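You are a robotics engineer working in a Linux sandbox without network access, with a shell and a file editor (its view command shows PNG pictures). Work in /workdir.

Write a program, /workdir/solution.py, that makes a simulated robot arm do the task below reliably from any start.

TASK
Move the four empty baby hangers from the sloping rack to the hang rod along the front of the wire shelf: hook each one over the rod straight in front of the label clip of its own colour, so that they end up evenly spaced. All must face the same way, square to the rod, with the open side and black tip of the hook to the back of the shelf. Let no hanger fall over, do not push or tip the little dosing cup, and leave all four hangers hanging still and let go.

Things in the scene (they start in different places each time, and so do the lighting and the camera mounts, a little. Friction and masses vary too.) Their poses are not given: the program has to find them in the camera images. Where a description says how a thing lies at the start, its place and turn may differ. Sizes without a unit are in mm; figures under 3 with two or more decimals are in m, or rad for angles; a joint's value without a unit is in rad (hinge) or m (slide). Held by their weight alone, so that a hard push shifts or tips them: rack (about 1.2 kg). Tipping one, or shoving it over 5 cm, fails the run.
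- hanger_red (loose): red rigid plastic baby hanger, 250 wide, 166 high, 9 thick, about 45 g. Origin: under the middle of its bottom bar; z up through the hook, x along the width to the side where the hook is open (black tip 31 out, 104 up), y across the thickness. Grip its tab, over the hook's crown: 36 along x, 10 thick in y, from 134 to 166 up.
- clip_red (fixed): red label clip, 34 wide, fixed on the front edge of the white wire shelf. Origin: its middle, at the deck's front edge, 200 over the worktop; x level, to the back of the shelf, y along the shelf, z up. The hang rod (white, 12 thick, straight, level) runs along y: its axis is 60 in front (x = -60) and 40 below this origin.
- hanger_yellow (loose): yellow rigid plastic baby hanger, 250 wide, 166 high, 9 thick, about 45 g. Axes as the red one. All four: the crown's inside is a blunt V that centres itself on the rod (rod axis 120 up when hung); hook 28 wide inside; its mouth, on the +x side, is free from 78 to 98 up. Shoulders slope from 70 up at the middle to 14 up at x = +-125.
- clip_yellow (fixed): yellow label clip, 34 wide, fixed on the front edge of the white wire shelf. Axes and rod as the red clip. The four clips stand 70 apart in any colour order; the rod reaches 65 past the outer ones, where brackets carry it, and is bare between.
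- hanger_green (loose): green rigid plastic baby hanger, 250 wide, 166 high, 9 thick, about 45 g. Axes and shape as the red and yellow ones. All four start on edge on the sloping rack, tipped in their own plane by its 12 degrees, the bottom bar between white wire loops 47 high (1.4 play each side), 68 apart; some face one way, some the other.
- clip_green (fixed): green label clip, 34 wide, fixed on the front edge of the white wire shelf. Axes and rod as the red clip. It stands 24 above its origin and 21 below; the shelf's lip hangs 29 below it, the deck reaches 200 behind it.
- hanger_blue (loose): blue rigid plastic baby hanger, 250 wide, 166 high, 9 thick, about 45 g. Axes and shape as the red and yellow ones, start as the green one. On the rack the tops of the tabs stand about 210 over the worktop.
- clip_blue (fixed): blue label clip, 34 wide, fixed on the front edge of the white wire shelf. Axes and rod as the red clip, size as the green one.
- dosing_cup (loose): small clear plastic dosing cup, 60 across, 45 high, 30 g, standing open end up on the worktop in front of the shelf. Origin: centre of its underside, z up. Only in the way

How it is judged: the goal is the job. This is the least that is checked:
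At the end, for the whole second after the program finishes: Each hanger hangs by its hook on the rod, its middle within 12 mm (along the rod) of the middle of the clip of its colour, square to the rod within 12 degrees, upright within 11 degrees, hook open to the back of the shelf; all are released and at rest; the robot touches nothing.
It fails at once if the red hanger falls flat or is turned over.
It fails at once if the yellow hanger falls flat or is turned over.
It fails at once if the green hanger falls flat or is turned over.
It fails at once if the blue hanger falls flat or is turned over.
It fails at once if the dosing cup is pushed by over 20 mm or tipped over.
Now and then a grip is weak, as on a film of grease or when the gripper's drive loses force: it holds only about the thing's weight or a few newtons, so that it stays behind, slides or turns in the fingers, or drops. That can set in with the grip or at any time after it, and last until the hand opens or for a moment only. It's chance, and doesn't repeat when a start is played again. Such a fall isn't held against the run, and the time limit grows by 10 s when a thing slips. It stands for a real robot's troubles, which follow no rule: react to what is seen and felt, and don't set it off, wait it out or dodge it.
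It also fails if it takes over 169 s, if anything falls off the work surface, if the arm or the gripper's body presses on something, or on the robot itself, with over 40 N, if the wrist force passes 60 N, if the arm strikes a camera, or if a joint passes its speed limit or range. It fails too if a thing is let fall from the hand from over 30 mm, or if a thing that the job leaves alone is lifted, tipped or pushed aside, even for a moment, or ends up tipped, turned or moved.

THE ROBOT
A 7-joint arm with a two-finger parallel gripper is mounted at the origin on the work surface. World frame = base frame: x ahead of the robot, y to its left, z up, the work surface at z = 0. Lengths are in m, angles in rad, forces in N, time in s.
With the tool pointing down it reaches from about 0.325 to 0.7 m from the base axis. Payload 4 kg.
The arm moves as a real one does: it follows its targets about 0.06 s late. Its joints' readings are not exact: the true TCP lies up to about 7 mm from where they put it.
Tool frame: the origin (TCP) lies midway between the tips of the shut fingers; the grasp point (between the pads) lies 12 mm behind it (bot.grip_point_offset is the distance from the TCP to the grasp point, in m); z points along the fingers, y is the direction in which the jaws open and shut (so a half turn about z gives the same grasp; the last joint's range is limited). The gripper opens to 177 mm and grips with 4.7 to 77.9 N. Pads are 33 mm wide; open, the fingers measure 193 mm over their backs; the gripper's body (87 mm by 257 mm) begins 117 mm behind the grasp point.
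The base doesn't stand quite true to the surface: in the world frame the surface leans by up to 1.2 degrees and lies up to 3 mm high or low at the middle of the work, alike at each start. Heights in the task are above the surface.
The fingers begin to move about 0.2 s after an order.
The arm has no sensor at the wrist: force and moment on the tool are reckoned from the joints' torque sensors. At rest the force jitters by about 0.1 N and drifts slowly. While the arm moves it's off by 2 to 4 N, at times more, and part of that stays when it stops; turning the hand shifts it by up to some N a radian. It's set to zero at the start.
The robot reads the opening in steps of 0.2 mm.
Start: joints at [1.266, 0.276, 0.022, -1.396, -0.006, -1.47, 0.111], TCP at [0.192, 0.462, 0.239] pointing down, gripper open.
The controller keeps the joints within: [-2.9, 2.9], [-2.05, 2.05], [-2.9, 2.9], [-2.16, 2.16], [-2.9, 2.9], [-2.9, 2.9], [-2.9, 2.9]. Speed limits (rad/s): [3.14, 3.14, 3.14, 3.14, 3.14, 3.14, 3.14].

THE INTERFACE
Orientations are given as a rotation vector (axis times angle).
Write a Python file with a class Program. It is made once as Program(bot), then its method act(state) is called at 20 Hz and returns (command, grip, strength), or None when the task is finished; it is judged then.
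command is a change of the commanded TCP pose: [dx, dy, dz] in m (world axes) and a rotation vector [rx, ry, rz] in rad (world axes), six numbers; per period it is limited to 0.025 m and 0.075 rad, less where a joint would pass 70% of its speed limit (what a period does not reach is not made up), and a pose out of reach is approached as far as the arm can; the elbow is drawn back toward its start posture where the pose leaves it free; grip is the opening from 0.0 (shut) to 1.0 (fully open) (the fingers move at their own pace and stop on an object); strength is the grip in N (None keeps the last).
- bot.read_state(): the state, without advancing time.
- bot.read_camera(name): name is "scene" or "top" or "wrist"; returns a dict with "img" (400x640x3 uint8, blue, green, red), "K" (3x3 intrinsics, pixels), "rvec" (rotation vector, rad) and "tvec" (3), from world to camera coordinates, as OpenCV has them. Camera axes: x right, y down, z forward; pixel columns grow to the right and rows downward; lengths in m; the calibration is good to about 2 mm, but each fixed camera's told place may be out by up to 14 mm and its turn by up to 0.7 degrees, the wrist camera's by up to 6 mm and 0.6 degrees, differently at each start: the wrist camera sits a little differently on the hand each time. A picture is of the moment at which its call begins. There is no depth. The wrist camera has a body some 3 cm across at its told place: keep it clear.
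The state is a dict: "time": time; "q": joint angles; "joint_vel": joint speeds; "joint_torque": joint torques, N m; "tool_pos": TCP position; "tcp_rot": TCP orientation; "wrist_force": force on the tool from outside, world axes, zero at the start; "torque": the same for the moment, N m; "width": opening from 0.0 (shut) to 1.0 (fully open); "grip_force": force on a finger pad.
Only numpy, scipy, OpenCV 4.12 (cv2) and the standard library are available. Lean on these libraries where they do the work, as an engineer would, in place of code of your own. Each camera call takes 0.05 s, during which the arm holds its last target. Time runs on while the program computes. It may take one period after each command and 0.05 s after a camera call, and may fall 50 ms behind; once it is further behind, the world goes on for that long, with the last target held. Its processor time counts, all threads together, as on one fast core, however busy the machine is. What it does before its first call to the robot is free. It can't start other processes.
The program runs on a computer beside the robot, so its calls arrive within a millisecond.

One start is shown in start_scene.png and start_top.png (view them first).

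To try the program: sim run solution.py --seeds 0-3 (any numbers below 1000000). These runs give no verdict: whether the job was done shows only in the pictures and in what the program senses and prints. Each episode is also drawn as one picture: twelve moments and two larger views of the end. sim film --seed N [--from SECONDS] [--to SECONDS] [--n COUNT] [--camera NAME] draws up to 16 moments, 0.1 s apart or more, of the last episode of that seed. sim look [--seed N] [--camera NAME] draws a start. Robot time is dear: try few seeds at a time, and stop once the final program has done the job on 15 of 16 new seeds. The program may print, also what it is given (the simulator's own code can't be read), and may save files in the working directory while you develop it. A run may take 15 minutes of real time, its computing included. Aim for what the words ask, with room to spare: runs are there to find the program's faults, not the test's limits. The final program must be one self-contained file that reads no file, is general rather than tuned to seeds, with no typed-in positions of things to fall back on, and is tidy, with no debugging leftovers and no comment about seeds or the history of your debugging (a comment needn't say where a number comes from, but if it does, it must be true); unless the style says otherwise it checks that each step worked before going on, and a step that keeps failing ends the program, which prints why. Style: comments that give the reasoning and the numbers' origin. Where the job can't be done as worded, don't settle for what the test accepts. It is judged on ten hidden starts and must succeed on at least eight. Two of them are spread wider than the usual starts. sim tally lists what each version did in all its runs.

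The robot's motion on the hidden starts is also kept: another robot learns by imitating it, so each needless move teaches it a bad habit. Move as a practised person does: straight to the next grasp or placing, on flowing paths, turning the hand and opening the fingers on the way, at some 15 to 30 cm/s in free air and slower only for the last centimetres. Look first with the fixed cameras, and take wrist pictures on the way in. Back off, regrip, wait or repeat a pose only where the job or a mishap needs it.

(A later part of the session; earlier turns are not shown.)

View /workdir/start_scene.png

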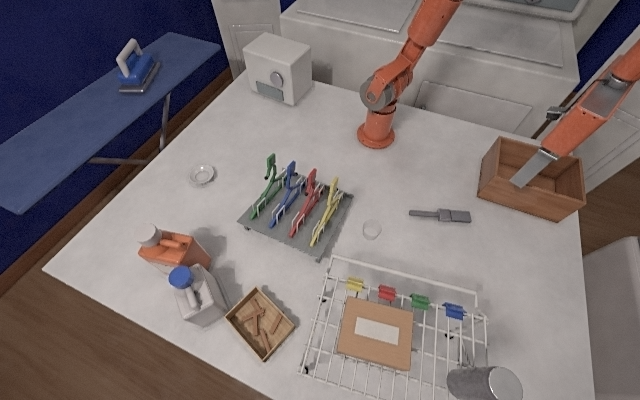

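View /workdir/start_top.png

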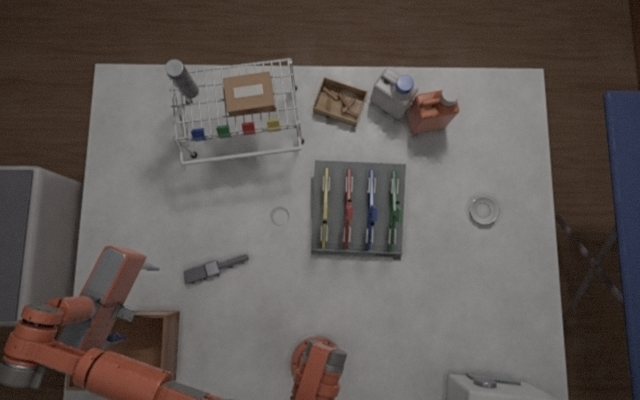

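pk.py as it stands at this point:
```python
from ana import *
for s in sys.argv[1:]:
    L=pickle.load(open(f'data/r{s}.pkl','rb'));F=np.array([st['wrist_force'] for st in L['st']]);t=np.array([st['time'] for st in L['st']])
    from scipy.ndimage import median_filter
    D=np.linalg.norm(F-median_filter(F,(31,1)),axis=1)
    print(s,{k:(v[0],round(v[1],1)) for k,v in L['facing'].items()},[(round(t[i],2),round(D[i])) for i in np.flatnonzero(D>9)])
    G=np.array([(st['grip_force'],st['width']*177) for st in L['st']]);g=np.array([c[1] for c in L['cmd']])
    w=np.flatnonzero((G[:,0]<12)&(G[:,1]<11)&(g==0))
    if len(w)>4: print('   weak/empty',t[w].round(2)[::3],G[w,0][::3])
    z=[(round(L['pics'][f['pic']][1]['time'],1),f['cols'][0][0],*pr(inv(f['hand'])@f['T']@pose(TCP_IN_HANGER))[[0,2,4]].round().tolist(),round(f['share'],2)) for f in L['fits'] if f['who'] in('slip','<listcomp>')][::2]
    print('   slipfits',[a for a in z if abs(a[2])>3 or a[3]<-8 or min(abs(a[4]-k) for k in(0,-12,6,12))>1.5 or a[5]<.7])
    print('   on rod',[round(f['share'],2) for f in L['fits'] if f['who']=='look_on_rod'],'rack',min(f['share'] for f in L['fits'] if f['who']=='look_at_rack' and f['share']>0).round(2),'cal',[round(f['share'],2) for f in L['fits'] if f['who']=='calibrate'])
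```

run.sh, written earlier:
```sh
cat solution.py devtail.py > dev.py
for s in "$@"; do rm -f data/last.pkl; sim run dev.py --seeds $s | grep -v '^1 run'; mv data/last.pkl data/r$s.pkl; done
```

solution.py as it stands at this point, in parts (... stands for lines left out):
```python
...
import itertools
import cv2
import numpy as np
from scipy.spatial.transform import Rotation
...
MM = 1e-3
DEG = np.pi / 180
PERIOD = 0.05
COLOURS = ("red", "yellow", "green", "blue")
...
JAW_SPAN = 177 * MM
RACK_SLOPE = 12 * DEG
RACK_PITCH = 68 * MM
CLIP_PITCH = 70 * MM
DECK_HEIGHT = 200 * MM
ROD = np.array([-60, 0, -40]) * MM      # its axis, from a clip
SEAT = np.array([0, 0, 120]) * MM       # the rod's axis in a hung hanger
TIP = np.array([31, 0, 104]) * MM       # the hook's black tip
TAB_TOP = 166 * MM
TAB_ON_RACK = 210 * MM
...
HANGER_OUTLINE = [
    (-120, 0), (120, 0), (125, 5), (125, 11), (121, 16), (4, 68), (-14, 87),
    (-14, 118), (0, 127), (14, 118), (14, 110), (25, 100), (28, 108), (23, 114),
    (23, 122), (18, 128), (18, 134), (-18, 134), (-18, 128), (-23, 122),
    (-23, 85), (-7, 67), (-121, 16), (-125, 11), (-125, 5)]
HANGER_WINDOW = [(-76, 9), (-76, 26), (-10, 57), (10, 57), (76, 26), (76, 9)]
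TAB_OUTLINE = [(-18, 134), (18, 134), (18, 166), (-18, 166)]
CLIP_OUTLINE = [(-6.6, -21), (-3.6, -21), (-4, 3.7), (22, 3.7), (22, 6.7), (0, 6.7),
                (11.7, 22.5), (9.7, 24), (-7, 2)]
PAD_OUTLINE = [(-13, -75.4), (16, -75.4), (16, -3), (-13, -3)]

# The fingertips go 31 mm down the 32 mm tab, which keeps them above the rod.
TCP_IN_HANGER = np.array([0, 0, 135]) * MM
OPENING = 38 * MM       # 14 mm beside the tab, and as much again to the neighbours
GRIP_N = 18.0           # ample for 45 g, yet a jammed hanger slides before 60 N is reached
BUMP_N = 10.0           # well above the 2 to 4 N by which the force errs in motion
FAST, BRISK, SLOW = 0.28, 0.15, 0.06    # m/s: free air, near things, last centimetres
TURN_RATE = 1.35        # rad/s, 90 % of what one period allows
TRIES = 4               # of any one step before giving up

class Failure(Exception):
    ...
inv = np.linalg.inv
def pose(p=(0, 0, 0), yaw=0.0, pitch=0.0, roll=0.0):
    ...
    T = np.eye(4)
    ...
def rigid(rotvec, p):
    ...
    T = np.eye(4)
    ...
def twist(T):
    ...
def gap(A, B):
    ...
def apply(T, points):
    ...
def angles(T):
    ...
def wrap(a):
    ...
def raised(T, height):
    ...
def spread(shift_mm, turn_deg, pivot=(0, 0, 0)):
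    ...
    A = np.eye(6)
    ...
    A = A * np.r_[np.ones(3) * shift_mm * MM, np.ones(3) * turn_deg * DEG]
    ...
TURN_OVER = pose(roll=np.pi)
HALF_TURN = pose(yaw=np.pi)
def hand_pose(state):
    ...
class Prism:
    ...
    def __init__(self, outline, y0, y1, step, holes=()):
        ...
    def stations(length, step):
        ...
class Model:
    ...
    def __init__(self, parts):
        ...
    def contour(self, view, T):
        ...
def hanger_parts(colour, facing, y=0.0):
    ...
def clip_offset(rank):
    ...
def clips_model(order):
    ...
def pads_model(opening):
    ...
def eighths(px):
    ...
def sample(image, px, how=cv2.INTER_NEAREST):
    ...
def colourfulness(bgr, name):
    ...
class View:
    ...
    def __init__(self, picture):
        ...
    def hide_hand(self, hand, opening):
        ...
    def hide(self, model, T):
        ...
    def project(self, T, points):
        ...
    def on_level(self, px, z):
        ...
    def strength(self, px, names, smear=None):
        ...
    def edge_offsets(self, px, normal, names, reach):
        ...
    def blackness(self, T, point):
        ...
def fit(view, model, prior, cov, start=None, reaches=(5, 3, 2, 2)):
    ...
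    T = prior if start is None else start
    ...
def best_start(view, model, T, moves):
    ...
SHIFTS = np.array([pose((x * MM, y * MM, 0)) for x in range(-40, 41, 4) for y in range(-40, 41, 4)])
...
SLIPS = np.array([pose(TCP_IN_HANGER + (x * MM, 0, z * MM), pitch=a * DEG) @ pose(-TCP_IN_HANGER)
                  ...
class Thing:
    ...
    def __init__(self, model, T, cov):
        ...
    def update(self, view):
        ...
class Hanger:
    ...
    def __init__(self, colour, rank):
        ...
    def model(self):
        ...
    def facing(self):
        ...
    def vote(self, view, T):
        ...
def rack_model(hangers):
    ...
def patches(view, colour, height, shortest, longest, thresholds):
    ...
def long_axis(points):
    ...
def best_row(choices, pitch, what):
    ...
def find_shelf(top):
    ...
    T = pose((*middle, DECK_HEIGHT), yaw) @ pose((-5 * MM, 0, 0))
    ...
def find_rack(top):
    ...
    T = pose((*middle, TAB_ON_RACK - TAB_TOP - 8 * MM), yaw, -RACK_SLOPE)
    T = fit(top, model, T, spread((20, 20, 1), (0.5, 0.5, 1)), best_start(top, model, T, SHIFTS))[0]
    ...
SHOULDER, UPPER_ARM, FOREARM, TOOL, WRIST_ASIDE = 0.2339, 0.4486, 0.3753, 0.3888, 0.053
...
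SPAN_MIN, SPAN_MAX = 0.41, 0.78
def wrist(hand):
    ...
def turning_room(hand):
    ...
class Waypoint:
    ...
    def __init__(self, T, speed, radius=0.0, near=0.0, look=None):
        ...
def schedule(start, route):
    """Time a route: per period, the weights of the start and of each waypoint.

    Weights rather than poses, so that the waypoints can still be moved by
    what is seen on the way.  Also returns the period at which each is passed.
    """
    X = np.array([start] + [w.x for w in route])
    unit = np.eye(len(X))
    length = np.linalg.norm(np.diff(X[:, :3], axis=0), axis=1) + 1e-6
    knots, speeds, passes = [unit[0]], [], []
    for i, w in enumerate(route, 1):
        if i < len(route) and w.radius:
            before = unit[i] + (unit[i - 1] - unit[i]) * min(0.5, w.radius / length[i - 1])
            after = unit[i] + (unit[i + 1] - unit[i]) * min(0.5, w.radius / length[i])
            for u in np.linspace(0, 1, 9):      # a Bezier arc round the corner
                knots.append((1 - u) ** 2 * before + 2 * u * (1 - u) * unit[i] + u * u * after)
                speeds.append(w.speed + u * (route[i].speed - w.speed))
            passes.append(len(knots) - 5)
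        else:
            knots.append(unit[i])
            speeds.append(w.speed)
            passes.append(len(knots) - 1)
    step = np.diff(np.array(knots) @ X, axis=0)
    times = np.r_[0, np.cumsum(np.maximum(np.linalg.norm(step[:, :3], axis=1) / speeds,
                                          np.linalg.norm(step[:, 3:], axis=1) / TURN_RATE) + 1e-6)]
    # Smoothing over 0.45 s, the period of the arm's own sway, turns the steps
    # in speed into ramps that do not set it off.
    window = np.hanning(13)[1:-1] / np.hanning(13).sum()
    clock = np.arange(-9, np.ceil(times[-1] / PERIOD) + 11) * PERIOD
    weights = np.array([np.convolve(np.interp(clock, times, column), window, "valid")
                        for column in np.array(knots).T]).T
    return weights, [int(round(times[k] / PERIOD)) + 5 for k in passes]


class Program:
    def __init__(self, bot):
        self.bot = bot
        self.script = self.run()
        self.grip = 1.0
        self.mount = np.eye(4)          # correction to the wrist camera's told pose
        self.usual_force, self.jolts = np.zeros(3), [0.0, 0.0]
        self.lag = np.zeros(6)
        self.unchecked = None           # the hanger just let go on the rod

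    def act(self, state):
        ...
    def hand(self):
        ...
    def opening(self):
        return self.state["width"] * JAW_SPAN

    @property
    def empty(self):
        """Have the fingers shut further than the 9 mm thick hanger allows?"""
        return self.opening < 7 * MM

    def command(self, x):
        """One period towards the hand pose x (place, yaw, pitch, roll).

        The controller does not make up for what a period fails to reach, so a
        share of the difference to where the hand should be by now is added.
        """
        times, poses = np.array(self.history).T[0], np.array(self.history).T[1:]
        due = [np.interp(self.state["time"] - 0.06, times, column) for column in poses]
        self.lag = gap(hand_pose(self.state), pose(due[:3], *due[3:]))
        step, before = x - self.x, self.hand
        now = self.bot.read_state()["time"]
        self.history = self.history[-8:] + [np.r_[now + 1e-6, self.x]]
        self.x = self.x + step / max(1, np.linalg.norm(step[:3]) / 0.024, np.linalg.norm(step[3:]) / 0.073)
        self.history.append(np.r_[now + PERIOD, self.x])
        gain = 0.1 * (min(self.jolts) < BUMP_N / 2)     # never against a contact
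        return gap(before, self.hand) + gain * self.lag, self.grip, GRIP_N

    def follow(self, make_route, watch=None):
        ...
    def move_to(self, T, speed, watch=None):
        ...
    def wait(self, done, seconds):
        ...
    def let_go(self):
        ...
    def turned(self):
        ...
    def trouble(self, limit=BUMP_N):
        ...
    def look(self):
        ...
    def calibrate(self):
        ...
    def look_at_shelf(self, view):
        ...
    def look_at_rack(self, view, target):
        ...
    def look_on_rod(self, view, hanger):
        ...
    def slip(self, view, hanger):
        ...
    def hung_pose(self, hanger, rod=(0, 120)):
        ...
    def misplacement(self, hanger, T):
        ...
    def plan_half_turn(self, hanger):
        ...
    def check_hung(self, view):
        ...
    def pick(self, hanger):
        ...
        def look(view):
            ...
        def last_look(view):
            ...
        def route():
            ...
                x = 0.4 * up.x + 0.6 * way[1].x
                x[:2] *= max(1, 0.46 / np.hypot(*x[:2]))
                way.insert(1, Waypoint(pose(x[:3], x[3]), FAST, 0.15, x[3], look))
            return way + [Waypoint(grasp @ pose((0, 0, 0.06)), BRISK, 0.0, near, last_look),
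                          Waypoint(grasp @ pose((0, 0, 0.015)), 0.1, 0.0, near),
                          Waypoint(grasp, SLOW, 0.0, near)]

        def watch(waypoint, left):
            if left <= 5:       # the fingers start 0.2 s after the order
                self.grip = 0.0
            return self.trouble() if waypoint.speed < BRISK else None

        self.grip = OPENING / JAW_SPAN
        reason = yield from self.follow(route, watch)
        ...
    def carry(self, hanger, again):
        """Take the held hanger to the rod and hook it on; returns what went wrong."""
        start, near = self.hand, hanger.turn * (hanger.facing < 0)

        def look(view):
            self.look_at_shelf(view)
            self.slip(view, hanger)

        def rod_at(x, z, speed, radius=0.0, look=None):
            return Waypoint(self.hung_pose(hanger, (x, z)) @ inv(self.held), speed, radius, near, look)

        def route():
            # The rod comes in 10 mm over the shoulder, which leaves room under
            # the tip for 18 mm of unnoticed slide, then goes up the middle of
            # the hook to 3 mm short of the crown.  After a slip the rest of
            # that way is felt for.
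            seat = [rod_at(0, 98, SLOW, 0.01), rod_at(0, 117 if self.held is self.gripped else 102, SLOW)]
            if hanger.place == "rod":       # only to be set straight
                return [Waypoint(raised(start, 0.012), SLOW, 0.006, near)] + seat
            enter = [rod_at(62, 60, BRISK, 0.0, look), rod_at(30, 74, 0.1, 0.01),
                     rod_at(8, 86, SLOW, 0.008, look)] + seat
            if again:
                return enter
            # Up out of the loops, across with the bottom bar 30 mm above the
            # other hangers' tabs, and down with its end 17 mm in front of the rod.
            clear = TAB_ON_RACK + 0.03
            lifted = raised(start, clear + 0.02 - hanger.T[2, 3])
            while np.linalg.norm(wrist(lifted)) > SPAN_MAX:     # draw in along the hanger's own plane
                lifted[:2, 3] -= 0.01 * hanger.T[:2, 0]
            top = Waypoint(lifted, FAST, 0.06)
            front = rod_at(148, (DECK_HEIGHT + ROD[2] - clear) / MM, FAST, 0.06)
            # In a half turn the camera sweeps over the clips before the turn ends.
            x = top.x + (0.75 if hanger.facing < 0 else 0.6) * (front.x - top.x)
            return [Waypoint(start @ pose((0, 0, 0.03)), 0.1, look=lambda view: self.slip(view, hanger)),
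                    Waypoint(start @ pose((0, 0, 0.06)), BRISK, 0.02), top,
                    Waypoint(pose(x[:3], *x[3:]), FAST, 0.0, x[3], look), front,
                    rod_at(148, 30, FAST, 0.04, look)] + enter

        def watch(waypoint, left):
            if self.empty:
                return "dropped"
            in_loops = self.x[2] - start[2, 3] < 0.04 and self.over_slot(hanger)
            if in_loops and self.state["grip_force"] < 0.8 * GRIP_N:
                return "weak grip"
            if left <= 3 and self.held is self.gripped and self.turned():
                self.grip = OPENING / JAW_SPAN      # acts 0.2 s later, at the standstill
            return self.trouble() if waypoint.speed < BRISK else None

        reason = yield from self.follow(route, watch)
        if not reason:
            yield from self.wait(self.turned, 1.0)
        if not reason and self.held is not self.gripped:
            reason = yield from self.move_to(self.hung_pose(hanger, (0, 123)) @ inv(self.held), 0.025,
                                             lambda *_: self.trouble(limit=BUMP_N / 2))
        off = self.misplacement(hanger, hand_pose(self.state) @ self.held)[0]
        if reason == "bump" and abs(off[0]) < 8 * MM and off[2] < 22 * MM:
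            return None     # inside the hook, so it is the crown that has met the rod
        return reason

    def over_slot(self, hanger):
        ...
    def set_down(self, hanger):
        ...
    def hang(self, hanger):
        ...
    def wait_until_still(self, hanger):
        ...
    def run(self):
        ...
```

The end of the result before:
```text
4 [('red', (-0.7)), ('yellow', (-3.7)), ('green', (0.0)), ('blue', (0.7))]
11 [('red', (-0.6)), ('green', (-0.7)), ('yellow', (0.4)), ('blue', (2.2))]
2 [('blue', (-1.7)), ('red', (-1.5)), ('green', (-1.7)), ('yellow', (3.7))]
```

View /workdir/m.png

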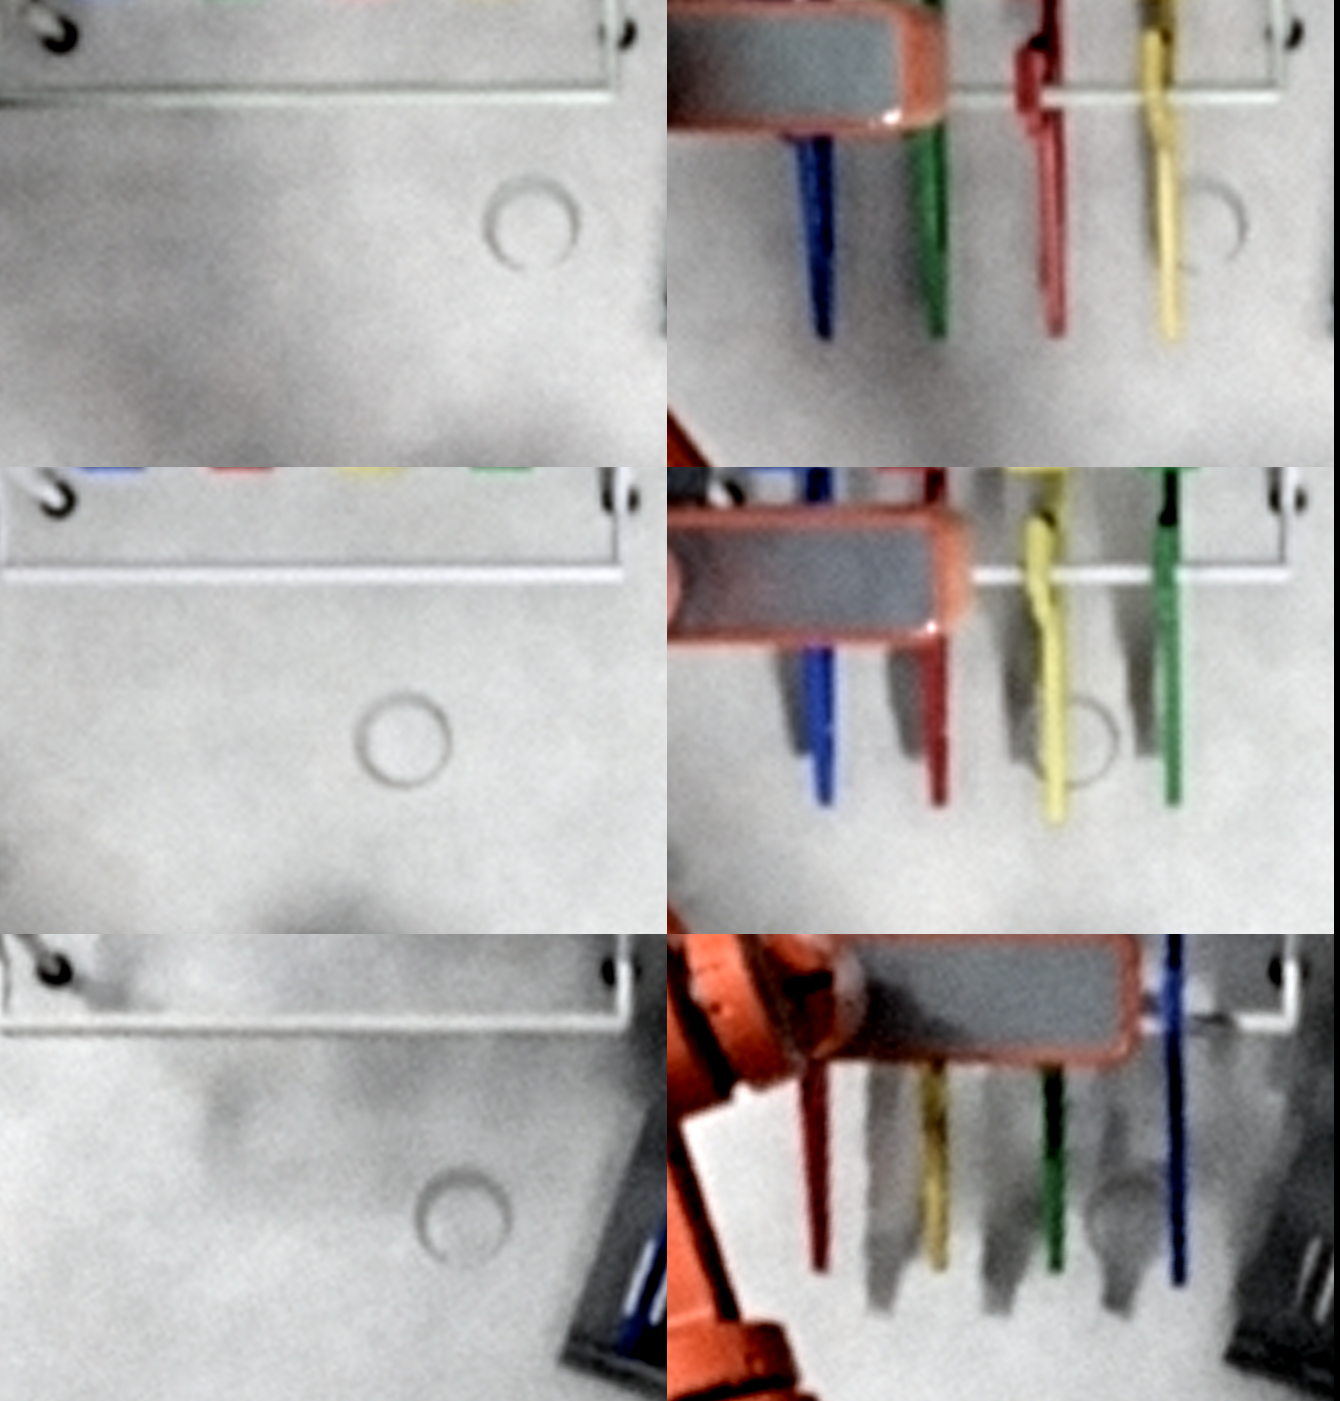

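```bash
cd /workdir; python3 - <<'E'
s=open('solution.py').read()
def rep(a,b):
    global s
    assert a in s,a
    s=s.replace(a,b)
rep('''            # the hook to 3 mm short of the crown.  After a slip the rest of
            # that way is felt for.
            seat = [rod_at(0, 98, SLOW, 0.01), rod_at(0, 117 if self.held is self.gripped else 102, SLOW)]''','''            # the hook.  After a slip the last part of that way is felt for.
            seat = [rod_at(0, 98, SLOW, 0.01), rod_at(0, 102 if self.slipped else RELEASE_MM, SLOW)]''')
rep("left <= 3 and self.held is self.gripped and","left <= 3 and not self.slipped and")
rep("if not reason and self.held is not self.gripped:","if not reason and self.slipped:")
rep('''    def command(self, x):''','''    @property
    def slipped(self):
        return self.held is not self.gripped

    def command(self, x):''')
rep("OPENING = 38 * MM ",'''# The rod's height in the hanger on letting go, 7 mm short of the crown.  Hung,
# the bottom bar is 40 mm up and the cup, which may stand under it, is 45 high:
# so only the hanger's own weight, never the arm, can come to bear on the cup.
RELEASE_MM = 113
OPENING = 38 * MM ''')
a=s.index("            # In a half turn the camera sweeps");b=s.index("        def watch(waypoint, left):\n            if self.empty")
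s=s[:a]+'''            across = [top, front]
            if hanger.facing < 0:       # the camera sweeps over the clips before the turn ends
                x = 0.25 * top.x + 0.75 * front.x
                across.insert(1, Waypoint(pose(x[:3], *x[3:]), FAST, 0.0, x[3], look))
            return [Waypoint(start @ pose((0, 0, 0.03)), 0.1, look=lambda view: self.slip(view, hanger)),
                    Waypoint(start @ pose((0, 0, 0.06)), BRISK, 0.02),
                    *across, rod_at(148, 30, FAST, 0.04, look), *enter]

'''+s[b:]
rep("        self.lag = np.zeros(6)\n","        self.lag = np.zeros(6)          # of the hand behind its path\n        self.gripped = self.held = None     # the hanger in the hand: at the grip, and now\n")
rep("Smoothing over 0.45 s, the period of the arm's own sway, turns","Smoothing over 0.55 s, longer than the arm's own sway, turns")
rep("""    # Smoothing over 0.55 s, longer than the arm's own sway, turns the steps
    # in speed into ramps that do not set it off.""","""    # Smoothing over 0.55 s turns the steps in speed into ramps, which keeps
    # the arm from swaying.""")
open('solution.py','w').write(s)
E
sed -n '1,80p;395,1000p' solution.py; python3 fake.py 200; bash run.sh 4 10;python3 pk.py 4 10 | sed 's/np.float64//g'
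```

```text
"""Hang four baby hangers from a sloping rack on a rod, each at its colour's clip.

Seeing.  The top camera finds the clips and hangers to about 2 cm.  Wrist
pictures taken on the way refine that by fitting the things' silhouettes.  The
hanger in the hand and the clips are measured in the same pictures, so most of
the camera's and the arm's error cancels between them.

Moving.  Every hanger is picked with the camera side of the hand pointing
outward.  One that faces the robot gets its half turn while it is carried: at
the shelf, unlike at the rack, the last joint has room for that.
"""
import itertools

import cv2
import numpy as np
from scipy.spatial.transform import Rotation

cv2.setNumThreads(0)        # time is charged for all threads together

MM = 1e-3
DEG = np.pi / 180
PERIOD = 0.05
COLOURS = ("red", "yellow", "green", "blue")

# From the task's description.
JAW_SPAN = 177 * MM
RACK_SLOPE = 12 * DEG
RACK_PITCH = 68 * MM
CLIP_PITCH = 70 * MM
DECK_HEIGHT = 200 * MM
ROD = np.array([-60, 0, -40]) * MM      # its axis, from a clip
SEAT = np.array([0, 0, 120]) * MM       # the rod's axis in a hung hanger
TIP = np.array([31, 0, 104]) * MM       # the hook's black tip
TAB_TOP = 166 * MM
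TAB_ON_RACK = 210 * MM

# Outlines in mm, x against z: the described sizes, with the rest measured in
# wrist pictures.
HANGER_OUTLINE = [
    (-120, 0), (120, 0), (125, 5), (125, 11), (121, 16), (4, 68), (-14, 87),
    (-14, 118), (0, 127), (14, 118), (14, 110), (25, 100), (28, 108), (23, 114),
    (23, 122), (18, 128), (18, 134), (-18, 134), (-18, 128), (-23, 122),
    (-23, 85), (-7, 67), (-121, 16), (-125, 11), (-125, 5)]
HANGER_WINDOW = [(-76, 9), (-76, 26), (-10, 57), (10, 57), (76, 26), (76, 9)]
TAB_OUTLINE = [(-18, 134), (18, 134), (18, 166), (-18, 166)]
CLIP_OUTLINE = [(-6.6, -21), (-3.6, -21), (-4, 3.7), (22, 3.7), (22, 6.7), (0, 6.7),
                (11.7, 22.5), (9.7, 24), (-7, 2)]
PAD_OUTLINE = [(-13, -75.4), (16, -75.4), (16, -3), (-13, -3)]

# The fingertips go 31 mm down the 32 mm tab, which keeps them above the rod.
TCP_IN_HANGER = np.array([0, 0, 135]) * MM
# The rod's height in the hanger on letting go, 7 mm short of the crown.  Hung,
# the bottom bar is 40 mm up and the cup, which may stand under it, is 45 high:
# so only the hanger's own weight, never the arm, can come to bear on the cup.
RELEASE_MM = 113
OPENING = 38 * MM       # 14 mm beside the tab, and as much again to the neighbours
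GRIP_N = 18.0           # ample for 45 g, yet a jammed hanger slides before 60 N is reached
BUMP_N = 10.0           # well above the 2 to 4 N by which the force errs in motion
FAST, BRISK, SLOW = 0.28, 0.15, 0.06    # m/s: free air, near things, last centimetres
TURN_RATE = 1.35        # rad/s, 90 % of what one period allows
TRIES = 4               # of any one step before giving up


class Failure(Exception):
    """A step that keeps failing; the message says why."""


# ---------------------------------------------------------------- geometry

inv = np.linalg.inv


def pose(p=(0, 0, 0), yaw=0.0, pitch=0.0, roll=0.0):
    """4x4 pose from a place and z-y-x angles."""
    T = np.eye(4)
    T[:3, :3] = Rotation.from_euler("ZYX", [yaw, pitch, roll]).as_matrix()
    T[:3, 3] = p
    return T


class Thing:
    """A pose that is refined picture by picture."""

    def __init__(self, model, T, cov):
        self.model, self.T, self.cov = model, T, cov
        self.seen = False       # by the wrist camera

    def update(self, view):
        """Refine the pose; says whether the picture showed the thing."""
        # The arm's readings err differently from one viewpoint to the next.
        cov = self.cov + spread((2, 2, 1), (0.1, 0, 0.2))
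        for search in (False, True) if self.seen else (True,):
            start = best_start(view, self.model, self.T, SHIFTS) if search else None
            T, posterior, share = fit(view, self.model, self.T, cov + spread((15, 15, 0), 0) * search, start)
            if share > 0.5:
                self.T, self.cov, self.seen = T, posterior, True
                return True
        return False


class Hanger:
    """Its frame keeps x pointing uphill on the rack, whichever way the hook opens."""

    def __init__(self, colour, rank):
        self.colour = colour
        y = (rank - 1.5) * RACK_PITCH
        self.slot = pose((0, y, 0))     # in the rack
        self.models = {facing: Model(hanger_parts(colour, facing)) for facing in (1, -1)}
        self.parts_in_rack = {facing: hanger_parts(colour, facing, y / MM) for facing in (1, -1)}
        self.votes = 0.0        # for the hook opening to +x
        self.T = None
        self.place = "rack"     # then "rod", "done" once checked, or "fallen"
        self.handled = False
        self.setbacks = self.misses = 0
        self.turn, self.lean = np.pi, 0.0       # used if it faces the robot

    @property
    def model(self):
        return self.models[self.facing]

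    @property
    def facing(self):
        # On the camera's side the tip always shows, so no sign of it means the other side.
        return 1 if self.votes > 0.3 else -1

    def vote(self, view, T):
        """The black tip tells which way the hook opens."""
        self.votes += view.blackness(T, TIP) - view.blackness(T, TIP * (-1, 1, 1))


def rack_model(hangers):
    """The hangers as one row, whose known spacing gives its distance."""
    return Model([part for hanger in hangers for part in hanger.parts_in_rack[hanger.facing]])


def patches(view, colour, height, shortest, longest, thresholds):
    """A colour's patches of that length, as (middle, direction, length) on a level.

    How strong a colour shows depends on the light, so several thresholds are tried.
    """
    value = cv2.blur(colourfulness(view.img, colour), (3, 3))
    value = cv2.morphologyEx(value, cv2.MORPH_TOPHAT, np.ones((23, 23)))    # drop broad tints
    found = []
    for threshold in thresholds:
        mask = (value > threshold).astype(np.uint8)
        # The rack's wire loops cut a hanger's patch in pieces; join them.
        count, labels, stats, _ = cv2.connectedComponentsWithStats(cv2.dilate(mask, np.ones((5, 5))))
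        for label in range(1, count):
            x, y, w, h, area = stats[label]
            if not 100 < area < 4000:
                continue
            box = np.s_[y:y + h, x:x + w]
            px = np.argwhere((labels[box] == label) & (mask[box] > 0))[:, ::-1] + (x, y)
            patch = long_axis(view.on_level(px, height)[:, :2])
            if (shortest < patch[2] < longest and np.linalg.norm(patch[0]) < 1.0
                    and all(np.linalg.norm(patch[0] - other[0]) > 0.008 for other in found)):
                found.append(patch)
    return found


def long_axis(points):
    """Middle, direction and length of a set of points."""
    axis = np.linalg.svd(points - points.mean(0), full_matrices=False)[2][0]
    s = (points - points.mean(0)) @ axis
    return points.mean(0) + axis * (s.min() + s.max()) / 2, axis, np.ptp(s)


def best_row(choices, pitch, what):
    """Of each colour's (place, ...) choices, those that form an even row.

    Returns them in the row's order as (colour, choice), the row's middle, and
    the yaw of its normal that points away from the robot.
    """
    best = (0.02, None)
    for combination in itertools.product(*(choices[colour] for colour in COLOURS)):
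        places = np.array([choice[0] for choice in combination])
        middle, axis = places.mean(0), long_axis(places)[1]
        axis = axis * np.sign(middle[0] * axis[1] - middle[1] * axis[0])
        order = np.argsort(places @ axis)
        error = np.abs(places[order] - middle - np.outer(np.arange(4) - 1.5, axis) * pitch).max()
        if error < best[0]:
            row = [(COLOURS[i], combination[i]) for i in order]
            best = (error, (row, middle, np.arctan2(-axis[0], axis[1])))
    if best[1] is None:
        raise Failure(f"the top camera shows no row of four {what}")
    return best[1]


def find_shelf(top):
    """The shelf (origin in the middle of the clips) and its colour order."""
    choices = {colour: patches(top, colour, DECK_HEIGHT + 5 * MM, 0.02, 0.075, (7, 11, 17)) for colour in COLOURS}
    row, middle, yaw = best_row(choices, CLIP_PITCH, "clips")
    order = [colour for colour, _ in row]
    T = pose((*middle, DECK_HEIGHT), yaw) @ pose((-5 * MM, 0, 0))
    # A row of clips says little about a tilt round itself, so that is held at
    # level; the worktop's lean shifts the rod by about 1 mm at most.
    return Thing(clips_model(order), T, spread((20, 20, 5), (0.8, 0.01, 2))), order


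def find_rack(top):
    """The hangers on the rack, which slopes down towards the robot."""
    # Seen from above, most of a hanger's colour is in its shoulders, 70 mm up.
    choices = {colour: patches(top, colour, 0.07, 0.17, 0.31, (3, 5, 8, 13)) for colour in COLOURS}
    row, middle, yaw = best_row(choices, RACK_PITCH, "hangers")
    yaw += np.median([np.arctan(np.tan(np.arctan2(bar[1][1], bar[1][0]) - yaw)) for _, bar in row])
    hangers = [Hanger(colour, rank) for rank, (colour, _) in enumerate(row)]
    model = rack_model(hangers)
    T = pose((*middle, TAB_ON_RACK - TAB_TOP - 8 * MM), yaw, -RACK_SLOPE)
    T = fit(top, model, T, spread((20, 20, 1), (0.5, 0.5, 1)), best_start(top, model, T, SHIFTS))[0]
    for hanger in hangers:
        hanger.T = T @ hanger.slot
        hanger.vote(top, hanger.T)
    return Thing(model, T, spread((20, 20, 8), (1, 1, 2))), hangers


# ------------------------------------------------------------------ motion

# Link sizes, fitted to the arm's own joint and TCP readings.
SHOULDER, UPPER_ARM, FOREARM, TOOL, WRIST_ASIDE = 0.2339, 0.4486, 0.3753, 0.3888, 0.053
# From shoulder to wrist: the elbow's limit is met at 0.39, the arm is straight at 0.82.
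SPAN_MIN, SPAN_MAX = 0.41, 0.78


def wrist(hand):
    """The wrist's place from the shoulder."""
    return apply(hand, np.array([0, 0, TOOL])) - (0, 0, SHOULDER)


def turning_room(hand):
    """The yaw at which the last joint is centred, and how far from it the hand can turn.

    The joint allows 166 degrees.  Beyond that the controller swings the elbow
    aside, which is tame while the upper arm leans forward, but flips the
    shoulder when it is upright or leans back.
    """
    x, y, up = wrist(hand)
    out, span = np.hypot(x, y), np.linalg.norm((x, y, up))
    bend = np.arccos(min(1, (UPPER_ARM ** 2 + span ** 2 - FOREARM ** 2) / (2 * UPPER_ARM * span)))
    lean = np.arctan2(out, up) - bend
    return np.arctan2(y, x) + np.arctan2(WRIST_ASIDE, out), 162 * DEG + 1.5 * max(0, lean - 0.08)


class Waypoint:
    """A hand pose, the speed up to it, and the radius by which its corner is cut.

    The hand's yaw is taken within half a turn of `near`, which settles which
    way round it turns, and is held back to what the arm has room for there.
    `look(view)` is called with a picture taken on passing.
    """

    def __init__(self, T, speed, radius=0.0, near=0.0, look=None):
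        yaw, pitch, roll = angles(T)
        middle, room = turning_room(T)
        self.x = np.r_[T[:3, 3], np.clip(near + wrap(yaw - near), middle - room, middle + room), pitch, roll]
        self.speed, self.radius, self.look = speed, radius, look


def schedule(start, route):
    """Time a route: per period, the weights of the start and of each waypoint.

    Weights rather than poses, so that the waypoints can still be moved by
    what is seen on the way.  Also returns the period at which each is passed.
    """
    X = np.array([start] + [w.x for w in route])
    unit = np.eye(len(X))
    length = np.linalg.norm(np.diff(X[:, :3], axis=0), axis=1) + 1e-6
    knots, speeds, passes = [unit[0]], [], []
    for i, w in enumerate(route, 1):
        if i < len(route) and w.radius:
            before = unit[i] + (unit[i - 1] - unit[i]) * min(0.5, w.radius / length[i - 1])
            after = unit[i] + (unit[i + 1] - unit[i]) * min(0.5, w.radius / length[i])
            for u in np.linspace(0, 1, 9):      # a Bezier arc round the corner
                knots.append((1 - u) ** 2 * before + 2 * u * (1 - u) * unit[i] + u * u * after)
                speeds.append(w.speed + u * (route[i].speed - w.speed))
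            passes.append(len(knots) - 5)
        else:
            knots.append(unit[i])
            speeds.append(w.speed)
            passes.append(len(knots) - 1)
    step = np.diff(np.array(knots) @ X, axis=0)
    times = np.r_[0, np.cumsum(np.maximum(np.linalg.norm(step[:, :3], axis=1) / speeds,
                                          np.linalg.norm(step[:, 3:], axis=1) / TURN_RATE) + 1e-6)]
    # Smoothing over 0.55 s turns the steps in speed into ramps, which keeps
    # the arm from swaying.
    window = np.hanning(13)[1:-1] / np.hanning(13).sum()
    clock = np.arange(-9, np.ceil(times[-1] / PERIOD) + 11) * PERIOD
    weights = np.array([np.convolve(np.interp(clock, times, column), window, "valid")
                        for column in np.array(knots).T]).T
    return weights, [int(round(times[k] / PERIOD)) + 5 for k in passes]


class Program:
    def __init__(self, bot):
        self.bot = bot
        self.script = self.run()
        self.grip = 1.0
        self.mount = np.eye(4)          # correction to the wrist camera's told pose
        self.usual_force, self.jolts = np.zeros(3), [0.0, 0.0]
        self.lag = np.zeros(6)          # of the hand behind its path
        self.gripped = self.held = None     # the hanger in the hand: at the grip, and now
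        self.unchecked = None           # the hanger just let go on the rod

    def act(self, state):
        self.state = state
        # The reckoned force drifts with the arm's motion, so only its quick
        # changes tell of a contact.
        self.jolts = self.jolts[1:] + [np.linalg.norm(state["wrist_force"] - self.usual_force)]
        self.usual_force += 0.1 * (state["wrist_force"] - self.usual_force)
        return next(self.script, None)

    # ---- the arm

    @property
    def hand(self):
        """The commanded pose of the hand."""
        return pose(self.x[:3], *self.x[3:])

    @property
    def opening(self):
        return self.state["width"] * JAW_SPAN
< truncated lines 321-440 >
..."
        self.look_at_shelf(view)
        in_row = [h for h in self.hangers if not h.handled]
        if in_row:
            self.rack.model = rack_model(in_row)
            if self.rack.update(view):
                for hanger in in_row:
                    hanger.T = self.rack.T @ hanger.slot
                    hanger.vote(view, hanger.T)
        if not self.rack.seen:
            return False
        slot = self.rack.T @ target.slot
        if target in in_row:
            start, cov = slot, spread((3, 1, 0.7), (1.5, 0.3, 0.3))
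        else:       # once handled, it may have come to rest elsewhere along its slot
            start, cov = best_start(view, target.model, slot, SHIFTS), spread((20, 2, 1), (2, 0.5, 0.5))
        T, _, share = fit(view, target.model, slot, cov, start)
        if share > 0.55:
            target.T = T
        return share > 0.55

    def look_on_rod(self, view, hanger):
        """Place a hanger that should hang on the rod; says whether it does."""
        self.look_at_shelf(view)
        cov = spread((3, 15, 3), (4, 4, 6), SEAT)
        for search in (False, True):
            start = best_start(view, hanger.model, hanger.T, SHIFTS) if search else hanger.T
            T, _, share = fit(view, hanger.model, start, cov)
            shift = self.misplacement(hanger, T)[0]
            if share > 0.5 and abs(shift[0]) < 10 * MM and abs(shift[2]) < 10 * MM:
                hanger.T = T
                return True
        return False

    def slip(self, view, hanger):
        """How the hanger has moved between the pads since the grip, if it has.

        The camera sees it nearly edge-on.  A turn shows to a degree, but a slide
        down the fingers only to some 10 mm, so the pose from the grip is kept
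        unless the picture clearly says otherwise.  A slide is taken 6 mm short,
        since the way into the hook has more room on that side.
        """
        gripped = view.hand @ self.gripped
        cov = spread((5, 0.15, 15), (0.05, 10, 0.05), TCP_IN_HANGER)
        starts = (view.hand @ self.held, best_start(view, hanger.model, gripped, SLIPS))
        fits = [fit(view, hanger.model, gripped, cov, start) for start in starts]
        T, _, share = fits[int(fits[1][2] > fits[0][2] + 0.05)]
        if share < 0.65:
            return None
        moved = twist(pose(-TCP_IN_HANGER) @ inv(gripped) @ T @ pose(TCP_IN_HANGER))
        if abs(moved[0]) > 4 * MM or moved[2] < -12 * MM or abs(moved[4]) > 2.5 * DEG:
            self.held = inv(view.hand) @ T @ pose((0, 0, min(0, moved[2] + 6 * MM) - moved[2]))
            return "slipped"
        self.held = self.gripped
        return None

    # ---- the job

    def hung_pose(self, hanger, rod=(0, 120)):
        """The hanger's pose with the rod at (x, z) mm in it, x to the open side."""
        clip = (0, clip_offset(self.order.index(hanger.colour)), 0)
        T = self.shelf.T @ pose(ROD + clip - np.array([rod[0], 0, rod[1]]) * MM)
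        return T if hanger.facing > 0 else T @ HALF_TURN

    def misplacement(self, hanger, T):
        """The hook's shift, and the hanger's angles, from where it should hang."""
        off = inv(self.hung_pose(hanger) @ pose(SEAT)) @ T @ pose(SEAT)
        return off[:3, 3], angles(off)

    def plan_half_turn(self, hanger):
        """For a hanger that faces the robot: which way round, and how to hold it.

        Held so that the hand leans back at the rod, the camera, then on the
        robot's side, still sees the clips.  Where that leaves too little room
        to turn, the hand is set upright or leaning forward, which stretches the arm.
        """
        yaw = angles(self.shelf.T)[0]
        rod = self.shelf.T @ pose(ROD + (0, clip_offset(self.order.index(hanger.colour)), 0))
        for lean in np.array([12, 0, -6, -12]) * DEG:
            if lean < 0 and np.linalg.norm(wrist(hanger.T @ pose(TCP_IN_HANGER, pitch=lean))) < SPAN_MIN:
                break
            middle, room = turning_room(rod @ pose(TCP_IN_HANGER - SEAT, pitch=-lean))
            hanger.lean, hanger.turn = lean, np.copysign(np.pi, middle - yaw)
            if abs(yaw + hanger.turn - middle) < room - 3 * DEG:
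                break

    def check_hung(self, view):
        """Judge the hanger just let go, with room to spare to 12 mm and 11 degrees."""
        hanger, self.unchecked = self.unchecked, None
        if not self.look_on_rod(view, hanger):
            return f"{hanger.colour} not seen on the rod"
        shift, turn = self.misplacement(hanger, hanger.T)
        print(f"{hanger.colour} hangs {abs(shift[1]) / MM:.0f} mm from its clip's middle, "
              f"{abs(turn[0]) / DEG:.0f} deg off square")
        if abs(shift[1]) > 8 * MM or np.abs(turn).max() > 8 * DEG:
            return f"{hanger.colour} hangs askew"
        hanger.place = "done"
        return None

    def pick(self, hanger):
        """Go to the hanger's tab and grip it; returns what went wrong, if anything."""
        start, yaw = self.hand, self.x[3]
        on_rod = hanger.place == "rod"
        near = hanger.turn * (on_rod and hanger.facing < 0)
        see = self.look_on_rod if on_rod else self.look_at_rack
        first_trip = not self.rack.seen
        leave = self.check_hung if self.unchecked else None

        def look(view):
            see(view, hanger)

        def last_look(view):
            if not see(view, hanger):
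                return "not where expected"
            if on_rod:
                self.unchecked = hanger
                return None if self.check_hung(view) else "hangs well after all"
            return None

        def route():
            grasp = hanger.T @ pose(TCP_IN_HANGER, pitch=hanger.lean * (hanger.facing < 0))
            over = grasp @ pose((0, 0, 0.115))
            up = Waypoint(raised(start, max(0, over[2, 3] - start[2, 3])), FAST, 0.055, yaw, leave)
            way = [up, Waypoint(over, FAST, 0.06, near, look)]
            if first_trip:
                # The long first sweep arcs round the base, since the shoulder
                # lags when the wrist cuts close to it.  It also gives a view of
                # the rack from the side, which shows the hooks best.
                x = 0.4 * up.x + 0.6 * way[1].x
                x[:2] *= max(1, 0.46 / np.hypot(*x[:2]))
                way.insert(1, Waypoint(pose(x[:3], x[3]), FAST, 0.15, x[3], look))
            return way + [Waypoint(grasp @ pose((0, 0, 0.06)), BRISK, 0.0, near, last_look),
                          Waypoint(grasp @ pose((0, 0, 0.015)), 0.1, 0.0, near),
                          Waypoint(grasp, SLOW, 0.0, near)]

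        def watch(waypoint, left):
            if left <= 5:       # the fingers start 0.2 s after the order
                self.grip = 0.0
            return self.trouble() if waypoint.speed < BRISK else None

        self.grip = OPENING / JAW_SPAN
        reason = yield from self.follow(route, watch)
        if reason:
            return reason
        hanger.handled = True
        yield from self.wait(lambda: self.opening < 13 * MM and self.state["grip_force"] > 1, 1.0)
        if not 8 * MM < self.opening < 13 * MM:     # the tab is 10 mm thick
            return "missed the tab"
        # The pads centre and square the tab.  A picture fixes what is left of
        # those three, and is the reference for any later slip.
        view = self.look()
        seen = inv(view.hand) @ hanger.T
        held = pose(pitch=angles(seen)[1]) @ pose(-inv(seen)[:3, 3] * (1, 0, 1))
        view.hide(self.shelf.model, self.shelf.T)
        T, _, share = fit(view, hanger.model, view.hand @ held, spread((1, 1, 0.2), (1, 0.5, 1), TCP_IN_HANGER))
        self.gripped = self.held = inv(view.hand) @ T if share > 0.65 else held
        return None

    def carry(self, hanger, again):
        """Take the held hanger to the rod and hook it on; returns what went wrong."""
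        start, near = self.hand, hanger.turn * (hanger.facing < 0)

        def look(view):
            self.look_at_shelf(view)
            self.slip(view, hanger)

        def rod_at(x, z, speed, radius=0.0, look=None):
            return Waypoint(self.hung_pose(hanger, (x, z)) @ inv(self.held), speed, radius, near, look)

        def route():
            # The rod comes in 10 mm over the shoulder, which leaves room under
            # the tip for 18 mm of unnoticed slide, then goes up the middle of
            # the hook.  After a slip the last part of that way is felt for.
            seat = [rod_at(0, 98, SLOW, 0.01), rod_at(0, 102 if self.slipped else RELEASE_MM, SLOW)]
            if hanger.place == "rod":       # only to be set straight
                return [Waypoint(raised(start, 0.012), SLOW, 0.006, near)] + seat
            enter = [rod_at(62, 60, BRISK, 0.0, look), rod_at(30, 74, 0.1, 0.01),
                     rod_at(8, 86, SLOW, 0.008, look)] + seat
            if again:
                return enter
            # Up out of the loops, across with the bottom bar 30 mm above the
            # other hangers' tabs, and down with its end 17 mm in front of the rod.
            clear = TAB_ON_RACK + 0.03
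            lifted = raised(start, clear + 0.02 - hanger.T[2, 3])
            while np.linalg.norm(wrist(lifted)) > SPAN_MAX:     # draw in along the hanger's own plane
                lifted[:2, 3] -= 0.01 * hanger.T[:2, 0]
            top = Waypoint(lifted, FAST, 0.06)
            front = rod_at(148, (DECK_HEIGHT + ROD[2] - clear) / MM, FAST, 0.06)
            across = [top, front]
            if hanger.facing < 0:       # the camera sweeps over the clips before the turn ends
                x = 0.25 * top.x + 0.75 * front.x
                across.insert(1, Waypoint(pose(x[:3], *x[3:]), FAST, 0.0, x[3], look))
            return [Waypoint(start @ pose((0, 0, 0.03)), 0.1, look=lambda view: self.slip(view, hanger)),
                    Waypoint(start @ pose((0, 0, 0.06)), BRISK, 0.02),
                    *across, rod_at(148, 30, FAST, 0.04, look), *enter]

        def watch(waypoint, left):
            if self.empty:
                return "dropped"
            in_loops = self.x[2] - start[2, 3] < 0.04 and self.over_slot(hanger)
            if in_loops and self.state["grip_force"] < 0.8 * GRIP_N:
                return "weak grip"
            if left <= 3 and not self.slipped and self.turned():
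                self.grip = OPENING / JAW_SPAN      # acts 0.2 s later, at the standstill
            return self.trouble() if waypoint.speed < BRISK else None

        reason = yield from self.follow(route, watch)
        if not reason:
            yield from self.wait(self.turned, 1.0)
        if not reason and self.slipped:
            reason = yield from self.move_to(self.hung_pose(hanger, (0, 123)) @ inv(self.held), 0.025,
                                             lambda *_: self.trouble(limit=BUMP_N / 2))
        off = self.misplacement(hanger, hand_pose(self.state) @ self.held)[0]
        if reason == "bump" and abs(off[0]) < 8 * MM and off[2] < 22 * MM:
            return None     # inside the hook, so it is the crown that has met the rod
        return reason

    def over_slot(self, hanger):
        """Is the held hanger still in, or just above, the place it was lifted from?"""
        off = inv(hanger.T) @ hand_pose(self.state) @ self.held
        return hanger.place == "rack" and abs(off[0, 3]) < 0.04 and abs(off[1, 3]) < 0.008

    def set_down(self, hanger):
        """Lower a badly held hanger back between its loops, for a new grip."""
        self.slip(self.look(), hanger)
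        if not self.empty and (hand_pose(self.state) @ self.held)[2, 3] > hanger.T[2, 3] + 6 * MM:
            yield from self.move_to(raised(hanger.T, 5 * MM) @ inv(self.held), SLOW,
                                    lambda *_: "dropped" if self.empty else self.trouble())

    def hang(self, hanger):
        """One try at a hanger; returns what went wrong, if anything."""
        self.plan_half_turn(hanger)
        reason = yield from self.pick(hanger)
        if reason:
            hanger.misses += reason == "not where expected"
            if hanger.misses == 2:
                hanger.place = "fallen"
            return reason
        for again in range(TRIES):
            reason = yield from self.carry(hanger, again)
            now = hand_pose(self.state) @ self.held
            at_rack = self.over_slot(hanger)
            at_rod = np.linalg.norm(self.misplacement(hanger, now)[0][:2]) < 0.03
            if reason is None:
                hanger.T, hanger.place, self.unchecked = now, "rod", hanger
                yield from self.let_go()
                return None
seed 4: ran (40.63 s, 0.07 s of it while the program computed)
  peaks (forces smoothed over 0.04 s; joint_speed as a share of its limit): {'wrist_N': 6.94, 'joint_speed': 0.41}
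  printed:
    red hangs 1 mm from its clip's middle, 0 deg off square
    yellow hangs 1 mm from its clip's middle, 0 deg off square
    green hangs 0 mm from its clip's middle, 0 deg off square
    blue hangs 1 mm from its clip's middle, 0 deg off square
    All four hang on the rod.
seed 4 drawn, picture: /workdir/pics/film_28_4.png
seed 10: ran (43.73 s, 0.07 s of it while the program computed)
  peaks (forces smoothed over 0.04 s; joint_speed as a share of its limit): {'wrist_N': 7.15, 'joint_speed': 0.31}
  printed:
    green hangs 1 mm from its clip's middle, 1 deg off square
    red hangs 1 mm from its clip's middle, 0 deg off square
    blue hangs 0 mm from its clip's middle, 0 deg off square
    yellow hangs 0 mm from its clip's middle, 0 deg off square
    All four hang on the rod.
seed 10 drawn, picture: /workdir/pics/film_29_10.png
4 {'red': (1, 3.0), 'yellow': (-1, -2.5), 'green': (1, 7.9), 'blue': (-1, -3.2)} []
   slipfits [(26.9, 'g', 2.0, -1.0, 0.0, (0.68))]
   on rod [(0.79), (0.95), (0.68), (0.93), (0.93), (0.95), (0.95)] rack 0.73 cal [(0.88)]
10 {'green': (1, 3.4), 'red': (1, 4.9), 'blue': (-1, -4.7), 'yellow': (-1, -5.6)} [((33.08), 10)]
   slipfits [(9.3, 'g', -2.0, 8.0, 1.0, (0.53))]
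   on rod [(0.77), (0.79), (0.96), (0.97), (0.96), (0.97), (0.97)] rack 0.69 cal [(0.96)]
multiprocessing.pool.RemoteTraceback: 
"""
Traceback (most recent call last):
  File "/workdir/fake.py", line 35, in one
    c=p.act(b.read_state())
  File "/workdir/solution.py", line 623, in act
    return next(self.script, None)
  File "/workdir/solution.py", line 1045, in run
    yield from self.wait_until_still(hanger)
  File "/workdir/solution.py", line 1022, in wait_until_still
    if len(seen) == 3 and np.ptp([view.project(T, marks) for T in seen], axis=0).max() < 1.0:
                                  ^^^^^^^^^^^^
AttributeError: 'V' object has no attribute 'project'
"""

The above exception was the direct cause of the following exception:

Traceback (most recent call last):
  File "/workdir/fake.py", line 43, in <module>
    for r in pool.map(one,range(int(sys.argv[1]))):
             ~~~~~~~~^^^^^^^^^^^^^^^^^^^^^^^^^^^^^
AttributeError: 'V' object has no attribute 'project'
```

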